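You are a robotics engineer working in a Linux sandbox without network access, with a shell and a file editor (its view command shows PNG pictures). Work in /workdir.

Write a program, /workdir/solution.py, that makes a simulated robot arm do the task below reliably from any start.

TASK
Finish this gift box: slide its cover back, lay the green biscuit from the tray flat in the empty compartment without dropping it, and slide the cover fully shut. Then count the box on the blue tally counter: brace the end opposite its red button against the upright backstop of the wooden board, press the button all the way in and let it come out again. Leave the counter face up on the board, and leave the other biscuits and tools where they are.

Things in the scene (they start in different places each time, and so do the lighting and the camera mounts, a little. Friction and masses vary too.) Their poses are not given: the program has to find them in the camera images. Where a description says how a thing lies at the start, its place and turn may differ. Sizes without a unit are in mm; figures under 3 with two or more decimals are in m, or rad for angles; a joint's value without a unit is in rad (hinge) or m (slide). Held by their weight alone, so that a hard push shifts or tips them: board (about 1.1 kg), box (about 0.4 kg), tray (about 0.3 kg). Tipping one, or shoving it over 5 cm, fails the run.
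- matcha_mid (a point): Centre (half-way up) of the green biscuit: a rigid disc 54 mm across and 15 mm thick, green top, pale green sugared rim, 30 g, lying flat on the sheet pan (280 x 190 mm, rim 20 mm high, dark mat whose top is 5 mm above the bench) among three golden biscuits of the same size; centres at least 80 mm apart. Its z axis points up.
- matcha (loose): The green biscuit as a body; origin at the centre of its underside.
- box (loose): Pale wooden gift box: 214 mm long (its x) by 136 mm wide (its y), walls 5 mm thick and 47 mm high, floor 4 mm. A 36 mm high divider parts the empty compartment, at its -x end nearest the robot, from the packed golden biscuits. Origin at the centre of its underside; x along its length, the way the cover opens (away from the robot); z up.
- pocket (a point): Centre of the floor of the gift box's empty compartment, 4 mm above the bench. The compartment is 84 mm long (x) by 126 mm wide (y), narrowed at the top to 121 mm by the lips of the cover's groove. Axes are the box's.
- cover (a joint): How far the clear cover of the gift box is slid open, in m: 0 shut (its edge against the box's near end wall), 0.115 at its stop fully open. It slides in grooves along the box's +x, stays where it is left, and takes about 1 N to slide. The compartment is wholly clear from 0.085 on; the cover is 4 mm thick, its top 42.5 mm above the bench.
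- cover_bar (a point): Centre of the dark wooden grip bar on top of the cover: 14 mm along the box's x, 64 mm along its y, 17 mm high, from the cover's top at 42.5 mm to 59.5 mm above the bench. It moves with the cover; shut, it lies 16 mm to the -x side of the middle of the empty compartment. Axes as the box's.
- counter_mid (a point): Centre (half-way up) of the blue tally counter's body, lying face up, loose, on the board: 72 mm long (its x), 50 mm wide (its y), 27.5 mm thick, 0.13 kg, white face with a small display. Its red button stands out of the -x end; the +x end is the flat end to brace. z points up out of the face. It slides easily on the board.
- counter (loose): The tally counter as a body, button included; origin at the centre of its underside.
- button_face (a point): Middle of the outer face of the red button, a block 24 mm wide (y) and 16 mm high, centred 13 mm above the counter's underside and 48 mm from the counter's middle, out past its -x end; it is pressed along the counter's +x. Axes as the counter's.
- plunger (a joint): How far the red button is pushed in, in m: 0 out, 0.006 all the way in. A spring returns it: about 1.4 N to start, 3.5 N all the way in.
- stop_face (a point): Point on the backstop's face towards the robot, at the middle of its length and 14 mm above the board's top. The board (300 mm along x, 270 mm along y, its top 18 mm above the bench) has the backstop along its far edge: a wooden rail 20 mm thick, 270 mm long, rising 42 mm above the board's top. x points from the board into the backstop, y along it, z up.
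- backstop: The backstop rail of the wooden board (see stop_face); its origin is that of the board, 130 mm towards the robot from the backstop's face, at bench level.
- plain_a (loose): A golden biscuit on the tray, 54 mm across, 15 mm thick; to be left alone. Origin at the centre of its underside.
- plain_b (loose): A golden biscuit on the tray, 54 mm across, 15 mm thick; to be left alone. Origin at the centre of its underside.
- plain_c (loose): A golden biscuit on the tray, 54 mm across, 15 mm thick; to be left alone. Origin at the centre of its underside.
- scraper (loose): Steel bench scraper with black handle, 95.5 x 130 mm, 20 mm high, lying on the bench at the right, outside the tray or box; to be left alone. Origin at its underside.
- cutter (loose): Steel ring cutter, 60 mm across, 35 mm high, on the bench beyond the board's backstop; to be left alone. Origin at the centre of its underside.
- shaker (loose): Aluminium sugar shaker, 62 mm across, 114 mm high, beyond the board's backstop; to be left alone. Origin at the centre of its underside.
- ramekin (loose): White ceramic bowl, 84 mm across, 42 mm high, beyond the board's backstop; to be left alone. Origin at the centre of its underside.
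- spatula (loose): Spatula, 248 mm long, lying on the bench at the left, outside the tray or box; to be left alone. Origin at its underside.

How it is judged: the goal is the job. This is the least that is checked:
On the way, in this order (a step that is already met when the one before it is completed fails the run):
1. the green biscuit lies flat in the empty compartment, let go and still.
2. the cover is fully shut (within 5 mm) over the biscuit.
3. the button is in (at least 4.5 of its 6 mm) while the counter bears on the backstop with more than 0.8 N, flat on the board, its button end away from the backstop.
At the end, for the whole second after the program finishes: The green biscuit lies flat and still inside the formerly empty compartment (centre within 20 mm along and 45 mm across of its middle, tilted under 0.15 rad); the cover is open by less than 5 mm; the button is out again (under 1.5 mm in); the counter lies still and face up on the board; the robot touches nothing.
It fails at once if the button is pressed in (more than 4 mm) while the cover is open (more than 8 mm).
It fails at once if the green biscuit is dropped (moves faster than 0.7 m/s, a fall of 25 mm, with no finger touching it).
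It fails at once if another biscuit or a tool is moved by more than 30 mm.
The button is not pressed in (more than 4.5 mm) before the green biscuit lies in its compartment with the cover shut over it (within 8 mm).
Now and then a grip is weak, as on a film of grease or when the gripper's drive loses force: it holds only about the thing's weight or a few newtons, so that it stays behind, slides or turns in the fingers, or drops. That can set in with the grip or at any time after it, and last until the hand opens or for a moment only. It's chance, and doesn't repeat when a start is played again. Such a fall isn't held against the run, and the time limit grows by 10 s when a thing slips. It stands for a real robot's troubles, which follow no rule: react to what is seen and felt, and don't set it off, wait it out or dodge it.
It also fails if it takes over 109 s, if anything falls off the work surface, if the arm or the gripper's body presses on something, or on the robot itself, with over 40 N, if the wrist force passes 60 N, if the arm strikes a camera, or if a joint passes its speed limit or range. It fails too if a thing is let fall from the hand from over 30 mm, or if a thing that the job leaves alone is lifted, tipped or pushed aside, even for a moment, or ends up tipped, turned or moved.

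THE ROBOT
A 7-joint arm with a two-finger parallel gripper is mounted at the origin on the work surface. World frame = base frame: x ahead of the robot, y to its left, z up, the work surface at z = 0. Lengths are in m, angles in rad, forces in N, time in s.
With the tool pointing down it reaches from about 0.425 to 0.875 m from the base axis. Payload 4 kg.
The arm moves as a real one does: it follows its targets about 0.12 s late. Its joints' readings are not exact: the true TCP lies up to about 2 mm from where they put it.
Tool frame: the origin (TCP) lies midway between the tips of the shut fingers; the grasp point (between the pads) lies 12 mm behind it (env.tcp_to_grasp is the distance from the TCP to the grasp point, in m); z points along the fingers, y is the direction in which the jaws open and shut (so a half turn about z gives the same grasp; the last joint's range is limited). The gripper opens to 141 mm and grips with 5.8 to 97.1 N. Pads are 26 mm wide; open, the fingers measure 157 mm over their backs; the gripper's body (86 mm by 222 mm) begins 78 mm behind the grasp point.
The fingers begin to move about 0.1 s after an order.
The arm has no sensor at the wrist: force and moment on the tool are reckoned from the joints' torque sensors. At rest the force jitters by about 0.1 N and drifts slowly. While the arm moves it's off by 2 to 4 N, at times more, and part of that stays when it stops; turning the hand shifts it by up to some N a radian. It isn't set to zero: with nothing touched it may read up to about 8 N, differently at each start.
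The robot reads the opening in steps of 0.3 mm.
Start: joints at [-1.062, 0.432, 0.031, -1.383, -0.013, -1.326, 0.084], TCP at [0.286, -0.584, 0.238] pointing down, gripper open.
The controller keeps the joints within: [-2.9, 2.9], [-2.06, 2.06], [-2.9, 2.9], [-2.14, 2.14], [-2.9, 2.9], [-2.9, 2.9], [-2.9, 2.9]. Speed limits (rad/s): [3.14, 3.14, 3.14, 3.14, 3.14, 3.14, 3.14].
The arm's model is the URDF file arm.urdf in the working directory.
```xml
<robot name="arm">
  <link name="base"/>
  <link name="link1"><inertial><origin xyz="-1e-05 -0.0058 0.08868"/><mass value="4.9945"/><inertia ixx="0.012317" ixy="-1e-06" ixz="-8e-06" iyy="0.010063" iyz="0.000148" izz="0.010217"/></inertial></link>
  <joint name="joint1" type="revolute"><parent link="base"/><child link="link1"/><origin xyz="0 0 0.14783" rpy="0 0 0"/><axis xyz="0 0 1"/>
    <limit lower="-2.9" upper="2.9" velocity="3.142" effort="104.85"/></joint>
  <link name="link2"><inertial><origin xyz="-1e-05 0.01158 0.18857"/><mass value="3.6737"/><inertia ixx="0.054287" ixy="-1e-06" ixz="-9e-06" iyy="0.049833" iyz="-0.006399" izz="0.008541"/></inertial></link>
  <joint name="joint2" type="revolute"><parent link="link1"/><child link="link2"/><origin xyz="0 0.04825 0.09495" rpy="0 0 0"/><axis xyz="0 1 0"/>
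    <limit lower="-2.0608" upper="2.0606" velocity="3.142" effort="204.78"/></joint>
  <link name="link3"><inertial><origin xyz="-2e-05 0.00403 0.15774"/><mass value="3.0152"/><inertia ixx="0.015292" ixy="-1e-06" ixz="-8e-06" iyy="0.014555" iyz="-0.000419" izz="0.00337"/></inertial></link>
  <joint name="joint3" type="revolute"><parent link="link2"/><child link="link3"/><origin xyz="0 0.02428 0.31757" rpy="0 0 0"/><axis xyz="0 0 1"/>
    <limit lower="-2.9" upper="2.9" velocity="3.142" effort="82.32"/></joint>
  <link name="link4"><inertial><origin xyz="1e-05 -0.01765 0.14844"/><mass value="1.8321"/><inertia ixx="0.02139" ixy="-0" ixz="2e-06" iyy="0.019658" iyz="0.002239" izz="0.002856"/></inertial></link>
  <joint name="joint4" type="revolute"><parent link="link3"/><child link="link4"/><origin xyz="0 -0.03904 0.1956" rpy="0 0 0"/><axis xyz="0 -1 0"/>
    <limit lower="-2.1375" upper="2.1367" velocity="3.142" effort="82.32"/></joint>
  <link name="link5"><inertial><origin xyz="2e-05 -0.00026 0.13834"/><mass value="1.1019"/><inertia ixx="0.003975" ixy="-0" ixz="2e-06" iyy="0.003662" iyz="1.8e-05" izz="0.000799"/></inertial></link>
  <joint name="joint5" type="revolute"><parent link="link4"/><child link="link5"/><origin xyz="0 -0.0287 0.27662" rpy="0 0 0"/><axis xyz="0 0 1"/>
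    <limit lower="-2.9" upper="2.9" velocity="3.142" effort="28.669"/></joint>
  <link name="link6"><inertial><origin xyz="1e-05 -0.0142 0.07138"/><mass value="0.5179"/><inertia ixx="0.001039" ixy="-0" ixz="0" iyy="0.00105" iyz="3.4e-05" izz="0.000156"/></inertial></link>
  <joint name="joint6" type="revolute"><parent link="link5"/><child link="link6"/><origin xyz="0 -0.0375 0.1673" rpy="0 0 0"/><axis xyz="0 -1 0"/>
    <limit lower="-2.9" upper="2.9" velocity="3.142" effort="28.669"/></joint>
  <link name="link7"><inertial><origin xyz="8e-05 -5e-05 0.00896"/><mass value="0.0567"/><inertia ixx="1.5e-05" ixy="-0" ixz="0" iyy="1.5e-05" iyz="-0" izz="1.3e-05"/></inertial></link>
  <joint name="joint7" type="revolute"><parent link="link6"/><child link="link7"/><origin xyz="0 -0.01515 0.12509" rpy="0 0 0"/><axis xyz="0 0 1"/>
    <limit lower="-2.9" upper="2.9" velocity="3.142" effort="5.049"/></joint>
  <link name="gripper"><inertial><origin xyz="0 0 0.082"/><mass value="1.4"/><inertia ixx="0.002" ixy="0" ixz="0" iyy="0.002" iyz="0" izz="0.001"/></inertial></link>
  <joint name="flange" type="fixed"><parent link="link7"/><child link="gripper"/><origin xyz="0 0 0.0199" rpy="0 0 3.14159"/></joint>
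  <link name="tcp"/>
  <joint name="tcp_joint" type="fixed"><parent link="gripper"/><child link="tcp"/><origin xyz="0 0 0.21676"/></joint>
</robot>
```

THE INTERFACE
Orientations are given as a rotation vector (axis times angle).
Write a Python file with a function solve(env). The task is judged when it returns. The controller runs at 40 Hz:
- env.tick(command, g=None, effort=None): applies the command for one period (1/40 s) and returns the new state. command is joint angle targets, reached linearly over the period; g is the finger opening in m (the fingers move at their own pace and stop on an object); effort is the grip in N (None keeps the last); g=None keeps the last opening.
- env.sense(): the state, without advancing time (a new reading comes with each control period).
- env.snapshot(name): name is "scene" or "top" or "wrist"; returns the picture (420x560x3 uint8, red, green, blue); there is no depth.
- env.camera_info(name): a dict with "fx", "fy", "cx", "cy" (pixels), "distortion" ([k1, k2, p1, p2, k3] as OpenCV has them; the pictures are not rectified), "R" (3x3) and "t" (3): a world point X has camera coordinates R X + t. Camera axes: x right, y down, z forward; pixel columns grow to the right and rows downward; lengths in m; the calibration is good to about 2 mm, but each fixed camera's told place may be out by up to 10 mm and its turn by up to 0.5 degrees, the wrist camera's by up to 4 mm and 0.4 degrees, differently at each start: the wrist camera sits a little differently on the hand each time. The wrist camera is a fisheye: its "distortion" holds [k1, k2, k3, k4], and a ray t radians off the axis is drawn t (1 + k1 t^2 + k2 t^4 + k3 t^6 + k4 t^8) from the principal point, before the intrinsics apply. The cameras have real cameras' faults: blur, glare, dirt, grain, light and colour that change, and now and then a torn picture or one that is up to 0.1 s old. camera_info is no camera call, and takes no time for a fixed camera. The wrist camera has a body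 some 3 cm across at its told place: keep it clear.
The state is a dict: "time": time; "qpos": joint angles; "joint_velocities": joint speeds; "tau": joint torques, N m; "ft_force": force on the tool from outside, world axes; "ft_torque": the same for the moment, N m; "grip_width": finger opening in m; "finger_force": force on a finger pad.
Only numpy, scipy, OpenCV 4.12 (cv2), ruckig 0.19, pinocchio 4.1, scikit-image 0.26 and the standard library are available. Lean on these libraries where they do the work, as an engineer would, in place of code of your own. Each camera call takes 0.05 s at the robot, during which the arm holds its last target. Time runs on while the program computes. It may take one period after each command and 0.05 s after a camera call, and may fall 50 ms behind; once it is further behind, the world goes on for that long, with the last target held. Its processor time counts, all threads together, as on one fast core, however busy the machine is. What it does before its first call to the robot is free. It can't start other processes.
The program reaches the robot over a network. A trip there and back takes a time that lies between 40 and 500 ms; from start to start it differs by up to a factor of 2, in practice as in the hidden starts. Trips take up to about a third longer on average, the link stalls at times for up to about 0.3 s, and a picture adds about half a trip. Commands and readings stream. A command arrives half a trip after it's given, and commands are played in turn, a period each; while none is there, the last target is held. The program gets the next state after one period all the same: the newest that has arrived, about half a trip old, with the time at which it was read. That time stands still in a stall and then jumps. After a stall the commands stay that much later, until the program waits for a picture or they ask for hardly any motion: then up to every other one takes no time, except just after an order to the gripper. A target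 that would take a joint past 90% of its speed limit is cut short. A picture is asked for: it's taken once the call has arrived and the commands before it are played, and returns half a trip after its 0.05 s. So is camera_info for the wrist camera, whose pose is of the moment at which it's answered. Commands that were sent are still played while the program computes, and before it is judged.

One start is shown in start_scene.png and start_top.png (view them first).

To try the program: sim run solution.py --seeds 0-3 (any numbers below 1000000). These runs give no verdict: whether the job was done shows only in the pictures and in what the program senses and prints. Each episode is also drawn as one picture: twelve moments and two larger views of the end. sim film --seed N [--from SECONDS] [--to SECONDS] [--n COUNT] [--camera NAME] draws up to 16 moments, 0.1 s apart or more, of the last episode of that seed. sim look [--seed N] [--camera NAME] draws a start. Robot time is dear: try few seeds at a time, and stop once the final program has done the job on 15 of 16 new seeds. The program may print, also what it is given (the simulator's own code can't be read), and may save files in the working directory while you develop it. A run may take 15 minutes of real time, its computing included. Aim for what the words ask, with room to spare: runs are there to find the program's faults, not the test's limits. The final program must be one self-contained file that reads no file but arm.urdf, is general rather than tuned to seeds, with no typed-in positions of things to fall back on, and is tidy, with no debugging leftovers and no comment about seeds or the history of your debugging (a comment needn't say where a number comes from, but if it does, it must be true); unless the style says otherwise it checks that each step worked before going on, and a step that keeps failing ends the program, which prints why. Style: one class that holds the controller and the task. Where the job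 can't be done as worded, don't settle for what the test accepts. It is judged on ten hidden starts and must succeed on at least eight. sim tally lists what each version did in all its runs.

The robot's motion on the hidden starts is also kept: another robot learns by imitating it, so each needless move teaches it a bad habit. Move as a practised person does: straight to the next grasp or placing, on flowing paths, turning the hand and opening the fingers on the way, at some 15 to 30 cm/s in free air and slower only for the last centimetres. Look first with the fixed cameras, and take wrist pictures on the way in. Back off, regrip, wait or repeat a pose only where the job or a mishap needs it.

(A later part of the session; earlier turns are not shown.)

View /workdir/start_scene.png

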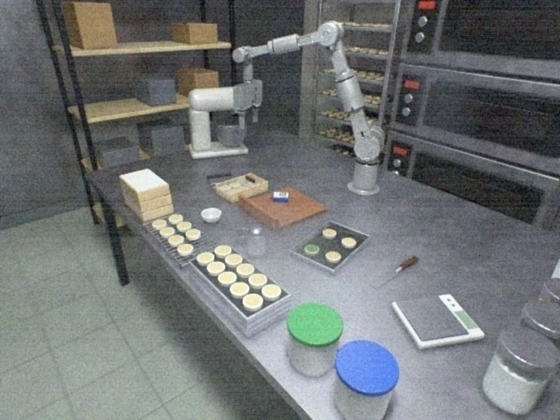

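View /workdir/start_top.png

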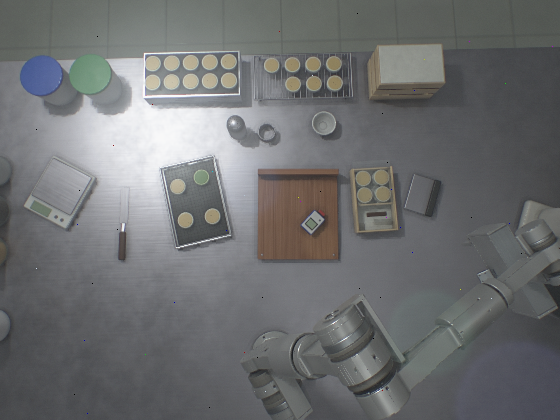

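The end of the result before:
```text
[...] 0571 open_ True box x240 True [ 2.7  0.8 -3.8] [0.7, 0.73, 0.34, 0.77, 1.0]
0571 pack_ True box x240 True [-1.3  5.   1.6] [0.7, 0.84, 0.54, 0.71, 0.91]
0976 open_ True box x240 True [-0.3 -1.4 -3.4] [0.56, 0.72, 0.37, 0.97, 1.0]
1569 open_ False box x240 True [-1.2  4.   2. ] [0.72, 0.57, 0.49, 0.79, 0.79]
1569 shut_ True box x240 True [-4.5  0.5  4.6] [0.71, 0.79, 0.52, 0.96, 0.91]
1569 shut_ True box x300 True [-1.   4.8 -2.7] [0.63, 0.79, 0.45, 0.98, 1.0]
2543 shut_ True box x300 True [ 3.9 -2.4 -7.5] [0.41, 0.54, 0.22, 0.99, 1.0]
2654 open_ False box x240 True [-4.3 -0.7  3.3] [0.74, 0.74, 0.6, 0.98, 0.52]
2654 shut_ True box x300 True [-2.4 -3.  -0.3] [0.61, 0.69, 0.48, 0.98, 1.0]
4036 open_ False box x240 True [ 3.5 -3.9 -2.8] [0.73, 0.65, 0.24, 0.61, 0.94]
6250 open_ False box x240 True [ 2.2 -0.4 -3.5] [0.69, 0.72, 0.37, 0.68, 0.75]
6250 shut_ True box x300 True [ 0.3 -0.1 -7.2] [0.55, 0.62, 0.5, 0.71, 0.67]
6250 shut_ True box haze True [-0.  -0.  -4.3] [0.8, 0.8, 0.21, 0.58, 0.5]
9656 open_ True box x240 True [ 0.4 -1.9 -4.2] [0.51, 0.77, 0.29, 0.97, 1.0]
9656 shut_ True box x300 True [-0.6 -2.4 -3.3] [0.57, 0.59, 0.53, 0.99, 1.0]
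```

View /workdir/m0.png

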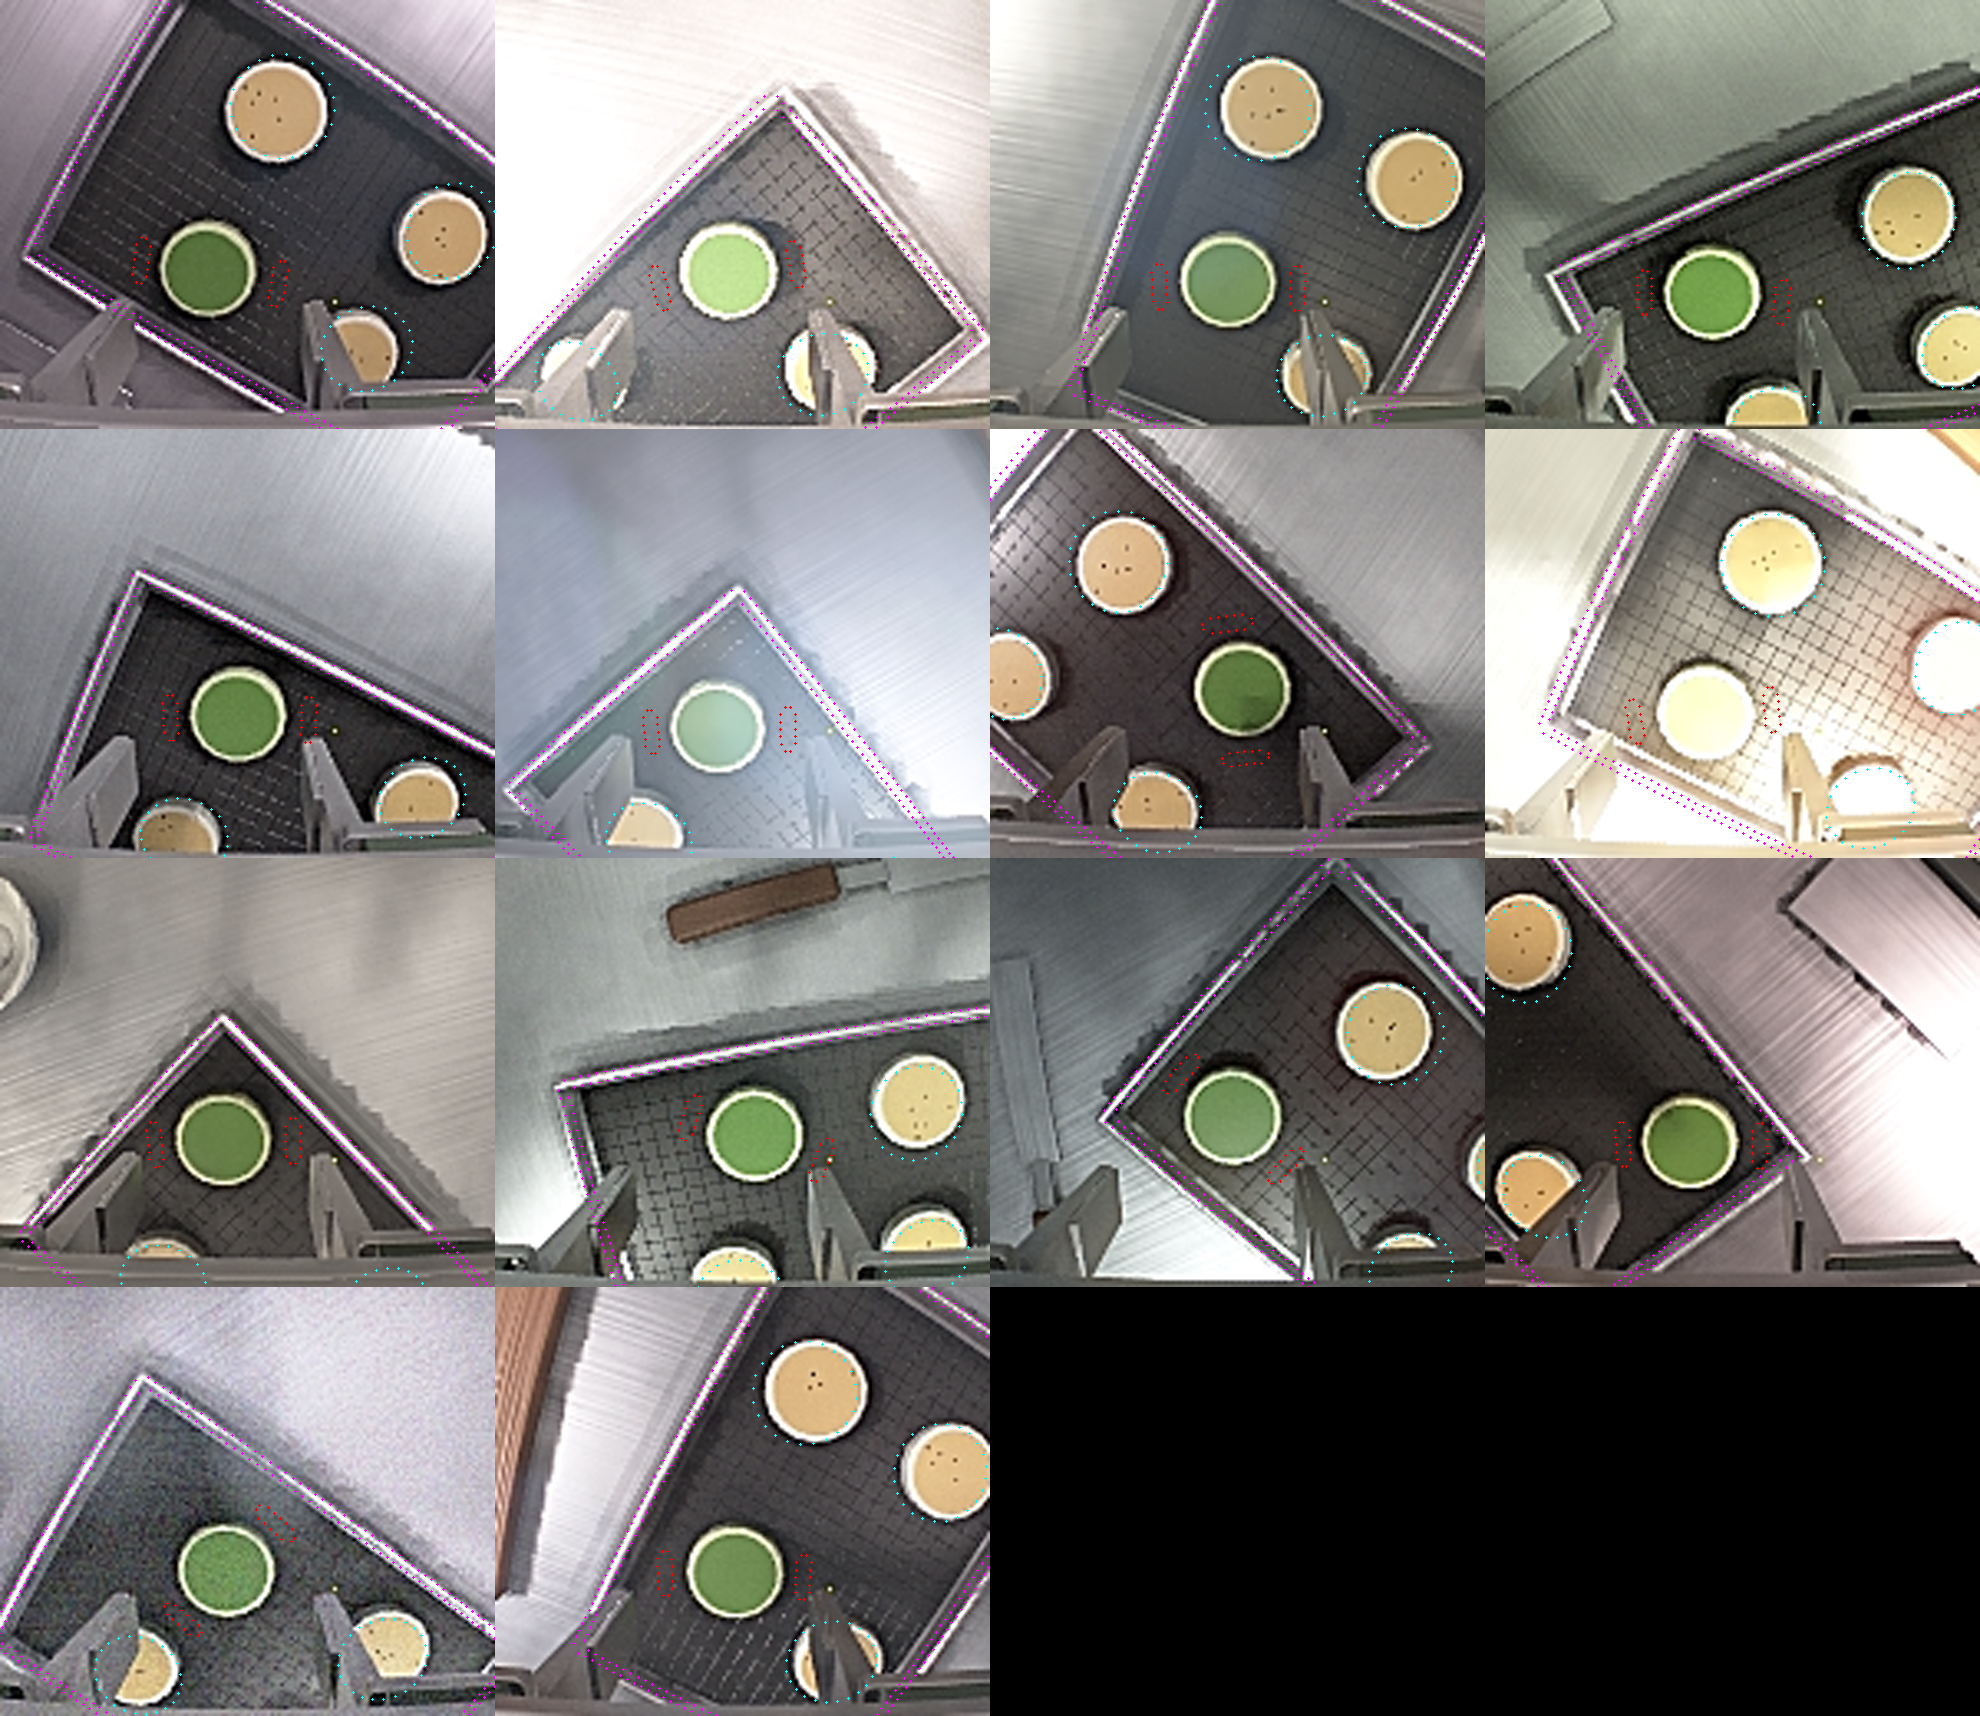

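```bash
cd /workdir && cat solution.py; cat ed.py wrap.py
```

```text
"""Pack the green biscuit into the gift box, shut it, and count it on the tally counter.

The top camera finds everything roughly; the wrist camera refines each thing just before it
is touched. A pose on the bench is (x, y, yaw). A hand pose is (x, y, z, yaw) with the tool
pointing down; yaw is the heading of the tool's x axis, the side the wrist camera is on.
"""
from types import SimpleNamespace

import cv2
import numpy as np
import pinocchio as pin
from scipy.ndimage import convolve1d, gaussian_filter1d

# Motion
DT = 1 / 40
FAST, BRISK, SLOW = 0.27, 0.15, 0.05                   # m/s
TURN_RATE = 1.8                                        # rad/s
BLEND = 15                                             # periods over which corners are rounded
INNER_REACH = 0.44                                     # paths bend round the base at this radius
SWING, TWIST_MIDDLE = -0.55, 0.50                      # joint 3; middle of the range of azimuth less yaw
FOLDED = 0.448                                         # least distance from the shoulder to the wrist
WRIST_RISE, WRIST_TO_TCP = 0.119, 0.362                # wrist over the shoulder with the TCP on the bench
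ARM_GIVE = 0.004                                       # how far the arm stops short when sliding the cover
TRAVEL_Z, LOOK_Z = 0.078, 0.095
TRIES = 4
WORKSPACE = np.array([0.55, 0, 0]), (0.30, 0.60)       # middle and half size of the bench in reach

# Hand
PAD_HALF, FINGER = 0.013, 0.008                        # half a pad's width, a finger's thickness
BODY_HALF = (0.043, 0.111)
BODY_ROW = 243                                         # the hand hides the wrist picture below it

# Box, in its own frame
POCKET_X, POCKET_FLOOR, WALL_TOP = -0.060, 0.004, 0.047
COVER_TOP, COVER_CLEAR, COVER_OPEN, COVER_STOP = 0.0425, 0.085, 0.100, 0.115
BAR_SHUT_X, BAR_HALF, BAR_TOP = -0.076, (0.007, 0.032), 0.0595
BAR_WIDTH = 0.082                                      # finger opening round the bar's ends
PACKED = [(x, y) for x in (0.0155, 0.0725) for y in (-0.0305, 0.0305)]

# Biscuits and tray
BISCUIT_R, BISCUIT_TOP_R, BISCUIT_H = 0.027, 0.0237, 0.015
TRAY_HALF, TRAY_MAT, TRAY_RIM = (0.140, 0.095), 0.005, 0.020

# Board and counter, in their own frames
BOARD_HALF, BOARD_TOP = (0.150, 0.135), 0.018
STOP_X, STOP_BACK, STOP_TOP = 0.130, 0.150, 0.060
COUNTER_HALF, COUNTER_TOP = (0.036, 0.025), BOARD_TOP + 0.0275
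FACE_HALF, DISPLAY_X = (0.0335, 0.0222), 0.008
BEZEL_HALF, DISPLAY_HALF = (0.015, 0.017), (0.012, 0.014)
BUTTON_X, BUTTON_TOP, BUTTON_TRAVEL = -0.048, BOARD_TOP + 0.021, 0.006
FREE_SPAN = STOP_BACK - STOP_X + COUNTER_HALF[0] - BUTTON_X    # backstop's back to the braced counter's button

PLAN = [0, 1, 3]                                       # the part of a hand pose that is a pose on the bench
CORNERS = np.array([(-1, -1), (-1, 1), (1, 1), (1, -1)])


def rot(angle):
    return np.array([[np.cos(angle), -np.sin(angle)], [np.sin(angle), np.cos(angle)]])


def wrap(angle):
    return (angle + np.pi) % (2 * np.pi) - np.pi


def to_world(pose, xy):
    return np.asarray(xy) @ rot(pose[2]).T + pose[:2]


def to_local(pose, xy):
    return (np.asarray(xy) - pose[:2]) @ rot(pose[2])


def shifted(pose, x, y=0.0):
    """The pose moved along its own axes."""
    return np.array([*to_world(pose, (x, y)), pose[2]])


def hand_at(pose, x, z):
    """The hand pose on a thing's x axis, facing along it."""
    return np.array([*to_world(pose, (x, 0.0)), z, pose[2]])


def grid(half, step):
    axes = [np.arange(-n, n + 1) * step for n in np.ceil(np.divide(half, step))]
    return np.stack(np.meshgrid(*axes, indexing="ij"), -1)


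def rect_distance(p, half, centre=(0.0, 0.0)):
    """Signed distance from points to a rectangle, negative inside."""
    d = np.abs(p - centre) - half
    return np.linalg.norm(np.maximum(d, 0), axis=-1) + np.minimum(d.max(-1), 0)


def in_rect(p, half, x=0.0):
    return (np.abs(p[..., 0] - x) < half[0]) & (np.abs(p[..., 1]) < half[1])


def in_disc(p, radius, centre=(0.0, 0.0)):
    return np.hypot(p[..., 0] - centre[0], p[..., 1] - centre[1]) < radius


# What stands out in each thing's picture, from white-balanced red, green and blue.

def orange(r, g, b):
    return np.clip(r - g, 0, 40)


def warm(r, g, b):
    return r - b


def any_colour(r, g, b):
    return np.dstack([(r + g + b) / 3, r - b])


def green(r, g, b):
    return np.maximum(g - np.maximum(r, b), 0)


def white(r, g, b):
    return (g + b) / 2


def dark(r, g, b):
    return -60 * np.log(g + b + 40)


def red(r, g, b):
    return 255 * np.minimum(r - g, r - 2 * g + b) / (r + g + b + 30)


# Patterns of the things seen from above, for the rough search.

def counter_pattern(p):
    return (1.0 * in_rect(p, FACE_HALF) - in_rect(p, BEZEL_HALF, DISPLAY_X)
            + 0.65 * in_rect(p, DISPLAY_HALF, DISPLAY_X))


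def board_pattern(p):
    return in_rect(p, BOARD_HALF)


def biscuit_pattern(p):
    return in_disc(p, BISCUIT_TOP_R)


# Outlines of the things, for the fine fit. A row is a point, the normal along which the
# colour falls, and the heights of the foot and the top of the face that it lies on.

def line_edge(start, end, normal, foot, top):
    count = max(round(np.hypot(*np.subtract(end, start)) / 0.005), 2)
    points = np.linspace(start, end, count + 2)[1:-1]
    return np.hstack([points, np.tile([*normal, foot, top], (count, 1))])


def rect_edges(half, foot, top, x=0.0, sign=1):
    a, b = half
    return np.vstack([line_edge((x + s * a, -b), (x + s * a, b), (s * sign, 0), foot, top) for s in (-1, 1)]
                     + [line_edge((x - a, s * b), (x + a, s * b), (0, s * sign), foot, top) for s in (-1, 1)])


def disc_edges(centre, radius, foot, top):
    angles = np.linspace(0, 2 * np.pi, 24, endpoint=False)
    normals = np.c_[np.cos(angles), np.sin(angles)]
    return np.hstack([centre + radius * normals, normals, np.tile([foot, top], (len(angles), 1))])


BOX_EDGES = np.vstack(
    [line_edge((-0.107, s * 0.068), (0.107, s * 0.068), (0, s), 0, WALL_TOP) for s in (-1, 1)]
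    + [line_edge((-0.102, s * 0.0605), (-0.018, s * 0.0605), (0, s), WALL_TOP, WALL_TOP) for s in (-1, 1)]
    + [line_edge((-0.107, -0.068), (-0.107, 0.068), (-1, 0), 0, WALL_TOP),
       line_edge((0.107, -0.060), (0.107, 0.060), (1, 0), 0, 0.038)]
    + [line_edge((x, -0.060), (x, 0.060), (1, 0), 0.036, 0.036) for x in (-0.018, -0.014)]
    + [disc_edges(centre, 0.0265, 0.034, 0.034) for centre in PACKED])
TRAY_EDGES = np.vstack([rect_edges(TRAY_HALF, TRAY_RIM, TRAY_RIM),
                        rect_edges(np.subtract(TRAY_HALF, 0.005), TRAY_RIM, TRAY_RIM, sign=-1)])
BAR_EDGES = rect_edges(BAR_HALF, COVER_TOP, BAR_TOP)
BOARD_EDGES = np.vstack(
    [line_edge((-0.150, s * 0.135), (0.110, s * 0.135), (0, s), 0, BOARD_TOP) for s in (-1, 1)]
    + [line_edge((-0.150, -0.135), (-0.150, 0.135), (-1, 0), 0, BOARD_TOP),
       line_edge((0.150, -0.135), (0.150, 0.135), (1, 0), 0, STOP_TOP)])
COUNTER_EDGES = np.vstack([rect_edges(FACE_HALF, COUNTER_TOP, COUNTER_TOP),
                           rect_edges(BEZEL_HALF, COUNTER_TOP, COUNTER_TOP, DISPLAY_X, -1),
                           rect_edges(DISPLAY_HALF, COUNTER_TOP, COUNTER_TOP, DISPLAY_X)])
BUTTON_EDGES = line_edge((BUTTON_X, -0.012), (BUTTON_X, 0.012), (-1, 0), BUTTON_TOP, BUTTON_TOP)


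class GiftBoxRobot:
    """The arm's controller, its sight and the task."""

    def __init__(self, env):
        self.env = env
        self.model = pin.buildModelFromUrdf("arm.urdf")
        self.data = self.model.createData()
        self.tcp = self.model.getFrameId("tcp")
        self.top_camera = env.camera_info("top")
        self.wrist_camera = env.camera_info("wrist")
        self.state = env.sense()
        self.q = np.array(self.state["qpos"])
        self.start_swing, self.ticks = self.q[2], 0
        tool = self.forward(self.q)
        self.hand = np.array([*tool[:3, 3], np.arctan2(tool[1, 0], tool[0, 0])])
        self.home = self.hand.copy()
        self.mount = np.linalg.inv(tool) @ self.camera_pose(self.wrist_camera)
        self.box = self.board = self.counter = self.tray = self.biscuit = self.golden = None
        self.opening = 0.0

    # ------------------------------------------------------------------ motion

    def forward(self, q):
        pin.framesForwardKinematics(self.model, self.data, np.asarray(q))
        return self.data.oMf[self.tcp].homogeneous.copy()

    def inverse(self, hand, q):
        """Joint angles for a hand pose, near q.

        The elbow is carried to one side, which lets the hand come nearer the base, and swings
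        further as the last joint nears the end of its range. Nearer still, the tool leans.
        """
        azimuth = np.arctan2(hand[1], hand[0])
        eased = (1 - np.cos(np.pi * min(self.ticks * DT / 2.5, 1))) / 2
        swing = ((1 - eased) * self.start_swing + eased * SWING
                 - 0.15 * np.logaddexp(0, 4 * (azimuth - hand[3] - 2.5)))
        nearest = np.sqrt(max(FOLDED ** 2 - (hand[2] + WRIST_RISE) ** 2, 0))
        lean = max(nearest - np.hypot(hand[0], hand[1]), 0) / WRIST_TO_TCP
        c, s = np.cos(hand[3]), np.sin(hand[3])
        goal = (pin.exp3(lean * np.array([-np.sin(azimuth), np.cos(azimuth), 0]))
                @ np.array([[c, s, 0], [s, -c, 0], [0, 0, -1]]))
        for _ in range(3):
            tool = self.forward(q)
            error = np.r_[hand[:3] - tool[:3, 3], pin.log3(goal @ tool[:3, :3].T), swing - q[2]]
            jacobian = pin.computeFrameJacobian(self.model, self.data, q, self.tcp, pin.LOCAL_WORLD_ALIGNED)
            jacobian = np.vstack([jacobian, np.eye(7)[2]])
            q = q + np.linalg.solve(jacobian.T @ jacobian + 1e-7 * np.eye(7), jacobian.T @ error)
        return np.clip(q, self.model.lowerPositionLimit + 0.02, self.model.upperPositionLimit - 0.02)

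    def step(self, hand, width=None, effort=None):
        self.hand = np.array(hand)
        self.q = self.inverse(self.hand, self.q)
        self.ticks += 1
        self.state = self.env.tick(self.q, width, effort)

    def hold(self, seconds, width=None):
        for i in range(round(seconds / DT)):
            self.step(self.hand, None if i else width)

    def move(self, *legs, until=None):
        """Flow through legs (hand pose, speed[, finger opening ordered as the leg begins]).

        If until() turns true on the way, the hand brakes along its path and True is returned.
        """
        path, orders = [self.hand], {}
        for goal, speed, *width in legs:
            start, goal = path[-1], np.asarray(goal, float)
            if width:
                orders[len(path) - 1 + (BLEND // 2 if len(path) > 1 else 0)] = width[0]
            line = np.linspace(start, goal, 50)
            radius = np.hypot(line[:, 0], line[:, 1])
            line[:, :2] *= np.maximum(min(INNER_REACH, radius[0], radius[-1]) / radius, 1)[:, None]
            steps = np.diff(line, axis=0)
            times = np.r_[0, np.cumsum(np.maximum(np.linalg.norm(steps[:, :3], axis=1) / speed,
                                                  np.abs(steps[:, 3]) / TURN_RATE) + 1e-9)]
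            ticks = np.linspace(0, times[-1], int(np.ceil(times[-1] / DT)) + 1)[1:]
            path.extend(np.column_stack([np.interp(ticks, times, column) for column in line.T]))
        window = np.hanning(BLEND + 2)[1:-1]
        path = np.pad(path, ((BLEND // 2, BLEND // 2), (0, 0)), mode="edge")
        path = convolve1d(path, window / window.sum(), axis=0, mode="nearest")[1:]
        for i, hand in enumerate(path):
            self.step(hand, orders.get(i))
            if until and until():
                for k in i + np.cumsum(np.linspace(1, 0, 9)[1:]):
                    self.step([np.interp(k, np.arange(len(path)), column) for column in path.T])
                return True
        return False

    def glide(self, goal, width_from, width_to, seconds, effort=None):
        """Shift the hand a little and work the fingers in step with it."""
        start = self.hand
        for share in (1 - np.cos(np.linspace(0, np.pi, round(seconds / DT) + 1)[1:])) / 2:
            self.step(start + share * (goal - start), width_from + share * (width_to - width_from), effort)

    def above(self, z):
        """The present hand pose at another height."""
        return np.array([self.hand[0], self.hand[1], z, self.hand[3]])

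    def travel(self, goal, width):
        """Rise clear of everything, cross over while setting the fingers, and ease in to goal."""
        start = self.above(max(self.hand[2], TRAVEL_Z))
        away = np.linalg.norm(goal[:3] - start[:3])
        near = goal + (start - goal) * min(0.015 / (away + 1e-9), 0.1)
        self.move((start, BRISK), (near, FAST, width), (goal, 0.08))

    def grip(self, size, effort):
        """Shut the fingers; true if they stop on something of the given size."""
        self.step(self.hand, 0.0, effort)
        for _ in range(round(2.0 / DT)):
            self.step(self.hand)
            if self.state["finger_force"] > 0.5 * effort or self.state["grip_width"] < size - 0.006:
                break
            if abs(self.state["grip_width"] - size) < 0.001 and self.state["finger_force"] > 0:
                break
        return not self.lost(size)

    def lost(self, size):
        return self.state["grip_width"] < size - 0.006

    # ------------------------------------------------------------------- sight

    @staticmethod
    def camera_pose(info):
        pose = np.eye(4)
        pose[:3, :3] = np.transpose(info["R"])
        pose[:3, 3] = -pose[:3, :3] @ info["t"]
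        return pose

    @staticmethod
    def project(view, points):
        """Pixels of world points."""
        c = (points - view.pose[:3, 3]) @ view.pose[:3, :3]
        k, radius = view.info["distortion"], np.hypot(c[..., 0], c[..., 1]) + 1e-9
        if view.fisheye:
            angle = np.arctan2(radius, c[..., 2])
            scale = angle * np.polyval([k[3], k[2], k[1], k[0], 1], angle ** 2) / radius
        else:
            scale = np.polyval([k[4], k[1], k[0], 1], (radius / c[..., 2]) ** 2) / c[..., 2]
        focal, centre = (view.info["fx"], view.info["fy"]), (view.info["cx"], view.info["cy"])
        return (c[..., :2] * scale[..., None] * focal + centre).astype(np.float32)

    def top_view(self):
        picture = self.env.snapshot("top")
        self.state = self.env.sense()
        view = SimpleNamespace(info=self.top_camera, pose=self.camera_pose(self.top_camera), fisheye=False)
        return self.develop(view, picture, np.ones(picture.shape[:2], np.float32))

    def wrist_view(self, settle=0.2):
        """A wrist picture once the arm has caught up, with the hand masked out of it."""
        self.hold(settle)
        picture = self.env.snapshot("wrist")
        self.state = self.env.sense()
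        tool = self.forward(self.state["qpos"])
        view = SimpleNamespace(info=self.wrist_camera, pose=tool @ self.mount, fisheye=True)
        visible = np.ones(picture.shape[:2], np.float32)
        visible[BODY_ROW:] = 0
        inner = self.state["grip_width"] / 2
< truncated lines 345-617 >
...(0.010, 0.135), (STOP_X + 0.010, 0)), STOP_TOP),
                (rect_distance(to_local(self.counter, xy), COUNTER_HALF), COUNTER_TOP)]

    def support(self, xy):
        """Height of the surface at a point."""
        return max([0.0] + [top for distance, top in self.solids(xy) if distance < 0])

    def biscuit_grasp(self, width):
        """The hand pose round the biscuit that leaves the fingers room for the least turning,
        and keeps the gripper's body from the tall things beyond the backstop."""
        z = self.support(self.biscuit[:2]) + 0.0035
        fingers = np.array([(x, side * (width / 2 + y)) for side in (-1, 1) for y in (0, FINGER)
                            for x in np.linspace(-PAD_HALF, PAD_HALF, 5)])
        turns = np.radians(np.arange(-90, 91, 5))
        points = np.array([to_world([*self.biscuit[:2], self.box[2] + turn], fingers) for turn in turns])
        room = np.min([distance for distance, top in self.solids(points) if top > z], axis=(0, 2))
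        body = CORNERS * BODY_HALF
        bodies = np.array([to_world([*self.biscuit[:2], self.box[2] + turn], body) for turn in turns])
        beyond_stop = rect_distance(to_local(self.board, bodies), (0.3, 0.3), (STOP_BACK + 0.3, 0))
        overhang = np.maximum(-beyond_stop, 0).max(1)
        comfort = np.minimum(room, 0.014) + 3 * np.minimum(room, 0.009)
        best = np.argmax(comfort - 0.002 * np.abs(turns) - 0.08 * overhang)
        if room[best] < 0:
            z = max(self.support(point) for point in points[best]) + 0.0035
        return np.array([*self.biscuit[:2], z, self.box[2] + turns[best]])

    # -------------------------------------------------------------------- task

    def slide_cover(self, goal, arrived, approach=()):
        """Slide the cover by its bar towards an opening, until arrived() says it is there.

        The box holds the bench no harder than it holds the cover, so the hand bears down all
        the way: it sinks past the lightly gripped bar, and the pads' friction limits the load.
        """
        size, z = 2 * BAR_HALF[1], BAR_TOP - 0.0065
        for _ in range(TRIES):
            grasp = hand_at(self.box, BAR_SHUT_X + self.opening, z)
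            self.move(*approach, (grasp + (0, 0, 0.014, 0), 0.1), (grasp, SLOW))
            if self.grip(size, 6):
                way = np.sign(goal - self.opening)
                end, rest = BAR_SHUT_X + goal + way * ARM_GIVE, self.state["ft_force"][2]
                slipped = self.move((grasp - (0, 0, 0.0025, 0), 0.012),
                                    (hand_at(self.box, end - way * 0.006, z - 0.006), 0.1),
                                    (hand_at(self.box, end, z - 0.0065), 0.03),
                                    until=lambda: self.lost(size) or self.load_gone(grasp, rest))
                seen = not slipped and self.look(self.see_box)
                if seen and not arrived() and abs(goal - self.opening) < 0.012:
                    self.move((hand_at(self.hand[PLAN], goal - self.opening, z - 0.007), 0.03))
                    seen = self.look(self.see_box)
                if seen and arrived():
                    self.calibrate()
                    self.hold(0.15, BAR_WIDTH)
                    return
            print("the cover may not have followed; looking from above")
            self.hold(0.2, BAR_WIDTH)
            self.move((self.above(TRAVEL_Z), BRISK))
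            self.look(self.see_box, "the box")
            if arrived():
                return
            approach = [(hand_at(self.box, BAR_SHUT_X + self.opening, TRAVEL_Z), BRISK)]
        raise RuntimeError(f"the cover sticks at {1000 * self.opening:.0f} mm open")

    def load_gone(self, start, rest):
        """Whether the hand, once under way from start, has stopped bearing down on the box."""
        moved = np.linalg.norm(self.forward(self.state["qpos"])[:2, 3] - start[:2])
        return moved > 0.008 and self.state["ft_force"][2] - rest < 3.0

    def calibrate(self):
        """Correct the wrist camera's place by how far to one side it saw the bar that the fingers centre."""
        error = to_local(self.box, self.forward(self.state["qpos"])[:2, 3])[1]
        if abs(error) < 0.008:
            self.mount[1, 3] -= error
            self.box = shifted(self.box, 0, error)

    def open_cover(self):
        self.travel(hand_at(self.box, BAR_SHUT_X + self.opening, LOOK_Z), BAR_WIDTH)
        self.look(self.see_box, "the box")
        self.slide_cover(COVER_OPEN, lambda: self.opening > COVER_CLEAR + 0.005)

    def shut_cover(self):
        over = hand_at(self.box, BAR_SHUT_X + self.opening, TRAVEL_Z)
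        self.slide_cover(-0.002, lambda: self.opening < 0.0025,
                         [(self.above(max(self.hand[2], TRAVEL_Z)), BRISK), (over, 0.18, BAR_WIDTH)])

    def biscuit_packed(self):
        x, y = to_local(self.box, self.biscuit[:2])
        return abs(x - POCKET_X) < 0.017 and abs(y) < 0.038

    def see_packing(self, view, _reach):
        """Whether the biscuit is seen lying in the compartment; no wider search can help here."""
        self.see_box(view, 0.015)
        return self.see_biscuit(view, 0.02) and self.biscuit_packed()

    def find_again(self, search, what, width):
        """Look for a thing that slipped from where the hand is, and failing that with the arm out of the way."""
        print(f"{what} slipped; looking for it")
        self.hold(0.15, min(self.state["grip_width"] + 0.012, width))
        self.move((self.above(LOOK_Z + 0.03), BRISK))
        for attempt in range(4):
            if attempt == 2:
                self.travel(self.home, width)
            score, pose = search(self.top_view() if attempt else self.wrist_view())
            if score > 0.7:
                return pose
        raise RuntimeError(f"{what} slipped and cannot be found lying flat")

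    def pack_biscuit(self):
        """Carry the green biscuit to the empty compartment; fetch it again if it slips."""
        size, width = 2 * BISCUIT_R, 0.069
        for attempt in range(TRIES):
            hover = self.biscuit_grasp(width)
            hover[2] = max(LOOK_Z, hover[2] + 0.06)
            self.travel(hover, width)
            self.look(self.see_biscuit if attempt else self.see_tray, "the green biscuit")
            if self.biscuit_packed():
                return
            grasp = self.biscuit_grasp(width)
            self.move((grasp + (0, 0, 0.032, 0), BRISK), (grasp + (0, 0, 0.008, 0), 0.1), (grasp, SLOW))
            if self.grip(size, 14):
                height = min(grasp[2] - self.support(self.biscuit[:2]), 0.008)
                place = hand_at(self.box, POCKET_X, POCKET_FLOOR + height)
                if not self.move((grasp + (0, 0, 0.008, 0), 0.08),
                                 (self.above(max(TRAVEL_Z, grasp[2] + 0.02)), BRISK),
                                 (hand_at(self.box, POCKET_X, TRAVEL_Z), FAST),
                                 (place + (0, 0, 0.012, 0), 0.12), (place, 0.035), until=lambda: self.lost(size)):
                    self.hold(0.1)
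                    self.hold(0.15, width)
                    self.biscuit = shifted(self.box, POCKET_X)
                    if self.look(self.see_packing, settle=0.15):
                        return
            self.biscuit = self.find_again(
                lambda view: self.search(view, *WORKSPACE, 0.025, green, biscuit_pattern, (0.036, 0.036), 0.004),
                "the green biscuit", width)
        raise RuntimeError("the green biscuit keeps slipping")

    def counter_grasp(self, z):
        """The hand pose across the counter, turned the shorter way if the last joint allows it."""
        yaw = self.hand[3] + wrap(self.counter[2] - self.hand[3])
        twist = np.arctan2(self.counter[1], self.counter[0]) - yaw - TWIST_MIDDLE
        if abs(twist) > np.pi + (0.12 if abs(yaw - self.hand[3]) < 0.5 else 0):
            yaw += 2 * np.pi * np.sign(twist)
        return np.array([*self.counter[:2], z, yaw])

    def counter_gap(self):
        return STOP_X - to_local(self.board, self.counter[:2])[0] - COUNTER_HALF[0]

    def pinch_pose(self, span, z, turn):
        """The hand pose with the jaws across the backstop, midway along a span from its back towards the button."""
        y = to_local(self.board, to_world(self.counter, (BUTTON_X, 0)))[1]
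        return np.array([*to_world(self.board, (STOP_BACK - span / 2, y)), z, self.board[2] + turn])

    def brace_counter(self):
        """Turn the counter's flat end to the backstop, set it down there, and poise the hand over both."""
        size, width, z, lift = 2 * COUNTER_HALF[1], 0.072, BOARD_TOP + 0.013, 0.005
        for _ in range(TRIES):
            self.travel(self.counter_grasp(LOOK_Z), width)
            self.look(self.see_counter, "the counter")
            grasp = self.counter_grasp(z)
            self.move((grasp + (0, 0, 0.036, 0), BRISK), (grasp + (0, 0, 0.008, 0), 0.1), (grasp, SLOW))
            if self.grip(size, 20):
                y = np.clip(to_local(self.board, self.counter[:2])[1], -0.07, 0.07)
                lane = shifted(self.board, STOP_X - COUNTER_HALF[0], y)
                if not self.move((self.above(z + lift), SLOW), (hand_at(lane, -0.024, z + lift), 0.18),
                                 (hand_at(lane, -0.009, z + lift), SLOW), (hand_at(lane, -0.0035, z), 0.03),
                                 until=lambda: self.lost(size)):
                    self.hold(0.1)
                    self.hold(0.15, width)
                    self.counter = self.hand[PLAN]
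                    hover = self.pinch_pose(FREE_SPAN, 0.082, -np.copysign(np.pi / 2, y))
                    self.move((self.above(0.072), BRISK), (hover, BRISK, FREE_SPAN + 0.019))
                    if self.look(self.see_counter):
                        if self.counter_gap() < 0.016 and abs(wrap(self.counter[2] - self.board[2])) < 0.12:
                            return
                        print("the counter slid in the fingers; setting it straight")
                        continue
            self.counter = self.find_again(
                lambda view: self.search_counter(view, self.board, (0.15, 0.13), np.radians(np.arange(0, 360, 8))),
                "the counter", width)
        raise RuntimeError("the counter keeps slipping")

    def press_button(self):
        """Pinch the button and the backstop together, let go, and return how far the button went in.

        A plain push would slide the board away before the button bottomed. The pinch puts no
        load on the board, and the fingers' opening tells how far in the button is.
        """
        z, pressed = BUTTON_TOP - 0.0072, FREE_SPAN - BUTTON_TRAVEL
        turn = np.copysign(np.pi / 2, self.hand[3] - self.board[2])
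        span = FREE_SPAN + max(self.counter_gap(), 0)
        wide = span + 0.015
        straddle, squeeze = self.pinch_pose(span, z, turn), self.pinch_pose(pressed, z, turn)
        self.move((straddle + (0, 0, 0.038, 0), 0.1, wide), (straddle + (0, 0, 0.008, 0), 0.1), (straddle, 0.04))
        for _ in range(TRIES):
            self.glide(squeeze, wide, pressed - 0.004, 0.6, 8)
            for _ in range(round(1.2 / DT)):
                if self.state["grip_width"] < pressed + 0.0006:
                    break
                self.step(self.hand)
            self.hold(0.15)
            width = self.state["grip_width"]
            self.glide(straddle, pressed, wide, 0.3)
            if width < pressed + 0.0012:
                break
            print("the button did not go all the way in; pressing again")
        self.move((self.above(0.082), BRISK))
        if abs(width - pressed) > 0.0012:
            raise RuntimeError(f"the fingers shut to {1000 * width:.1f} mm, not {1000 * pressed:.0f} mm, on the button")
        if not self.look(self.see_button_out):
            raise RuntimeError("the counter is not seen face up with its button out again")
        return FREE_SPAN - width

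    def run(self):
        self.survey()
        self.open_cover()
        print(f"cover opened to {1000 * self.opening:.0f} mm")
        self.pack_biscuit()
        x, y = 1000 * to_local(shifted(self.box, POCKET_X), self.biscuit[:2])
        print(f"biscuit laid ({x:.0f}, {y:.0f}) mm from the compartment's middle")
        self.shut_cover()
        print(f"cover shut, seen at {1000 * self.opening:.1f} mm")
        self.brace_counter()
        travel = self.press_button()
        print(f"button pressed {1000 * travel:.1f} mm and out again")


def solve(env):
    try:
        GiftBoxRobot(env).run()
    except RuntimeError as problem:
        print("stopped:", problem)
import re
class Ed:
    def __init__(s): s.s=open('solution.py').read()
    def rep(s,a,b):
        assert s.s.count(a)==1,(s.s.count(a),a); s.s=s.s.replace(a,b)
    def between(s,a,b,new):
        i=s.s.index(a); j=s.s.index(b,i); s.s=s.s[:i]+new+s.s[j:]
    def save(s): open('solution.py','w').write(s.s)


import pickle as _pk
class Dev(GiftBoxRobot):
    def __init__(s,env):
        s.L=[];s.shots=[];s.phase='';s.ev=[]
        class E:
            def __getattr__(_,n): return getattr(env,n)
            def snapshot(_,n):
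                im=env.snapshot(n); s.shots.append(dict(name=n,img=im,st=env.sense(),phase=s.phase,hand=s.hand.copy(),mount=s.mount.copy(),pre={k:np.copy(getattr(s,k)) for k in('box','board','counter','biscuit','tray','opening')},i=len(s.L))); return im
        super().__init__(E())
    def step(s,*a,**k):
        super().step(*a,**k); s.L.append((s.phase,s.hand,s.state,s.q))
def _w(n):
    f=getattr(GiftBoxRobot,n)
    def g(s,*a,**k):
        if n in _PH: s.phase=n; print('%.1f %s'%(s.state['time'],n))
        o=f(s,*a,**k)
        if n in('fit','search','search_outline'): s.ev.append(round(o[0],2))
        elif n.startswith('see_'):
            print('  %.1f'%s.state['time'],n,o,s.ev[-5:],{'see_box':lambda:(s.box.round(4),round(float(s.opening),4)),'see_biscuit':lambda:(s.biscuit.round(4),to_local(s.box,s.biscuit[:2]).round(4)),'see_counter':lambda:(s.counter.round(4),s.board.round(4),round(float(s.counter_gap()),4),to_local(s.hand[[0,1,3]],s.counter[:2]).round(4))}[n]()); s.ev=[]
        elif n=='calibrate': print('  calib',s.mount[1,3].round(4))
        elif n=='glide': print('  glide',s.state['grip_width'],s.state['finger_force'])
        elif n=='grip': print('  grip',o,s.state['grip_width'],s.state['finger_force'])
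        return o
    setattr(Dev,n,g)
_PH=['survey','open_cover','pack_biscuit','shut_cover','brace_counter','press_button']
for _n in _PH+['fit','search','search_outline','see_box','see_biscuit','see_counter','calibrate','grip','glide']: _w(_n)
def solve(env):
    r=Dev(env)
    try: r.run(); print('DONE')
    except RuntimeError as p: print('STOPPED',p)
    finally:
        key='%04d'%(abs(r.top_camera['t'][0])*1e6%1e4); print('key',key)
        _pk.dump(dict(L=r.L,shots=r.shots,top=r.top_camera,wrist=r.wrist_camera),open(f'data/r_{key}.pkl','wb'))
```

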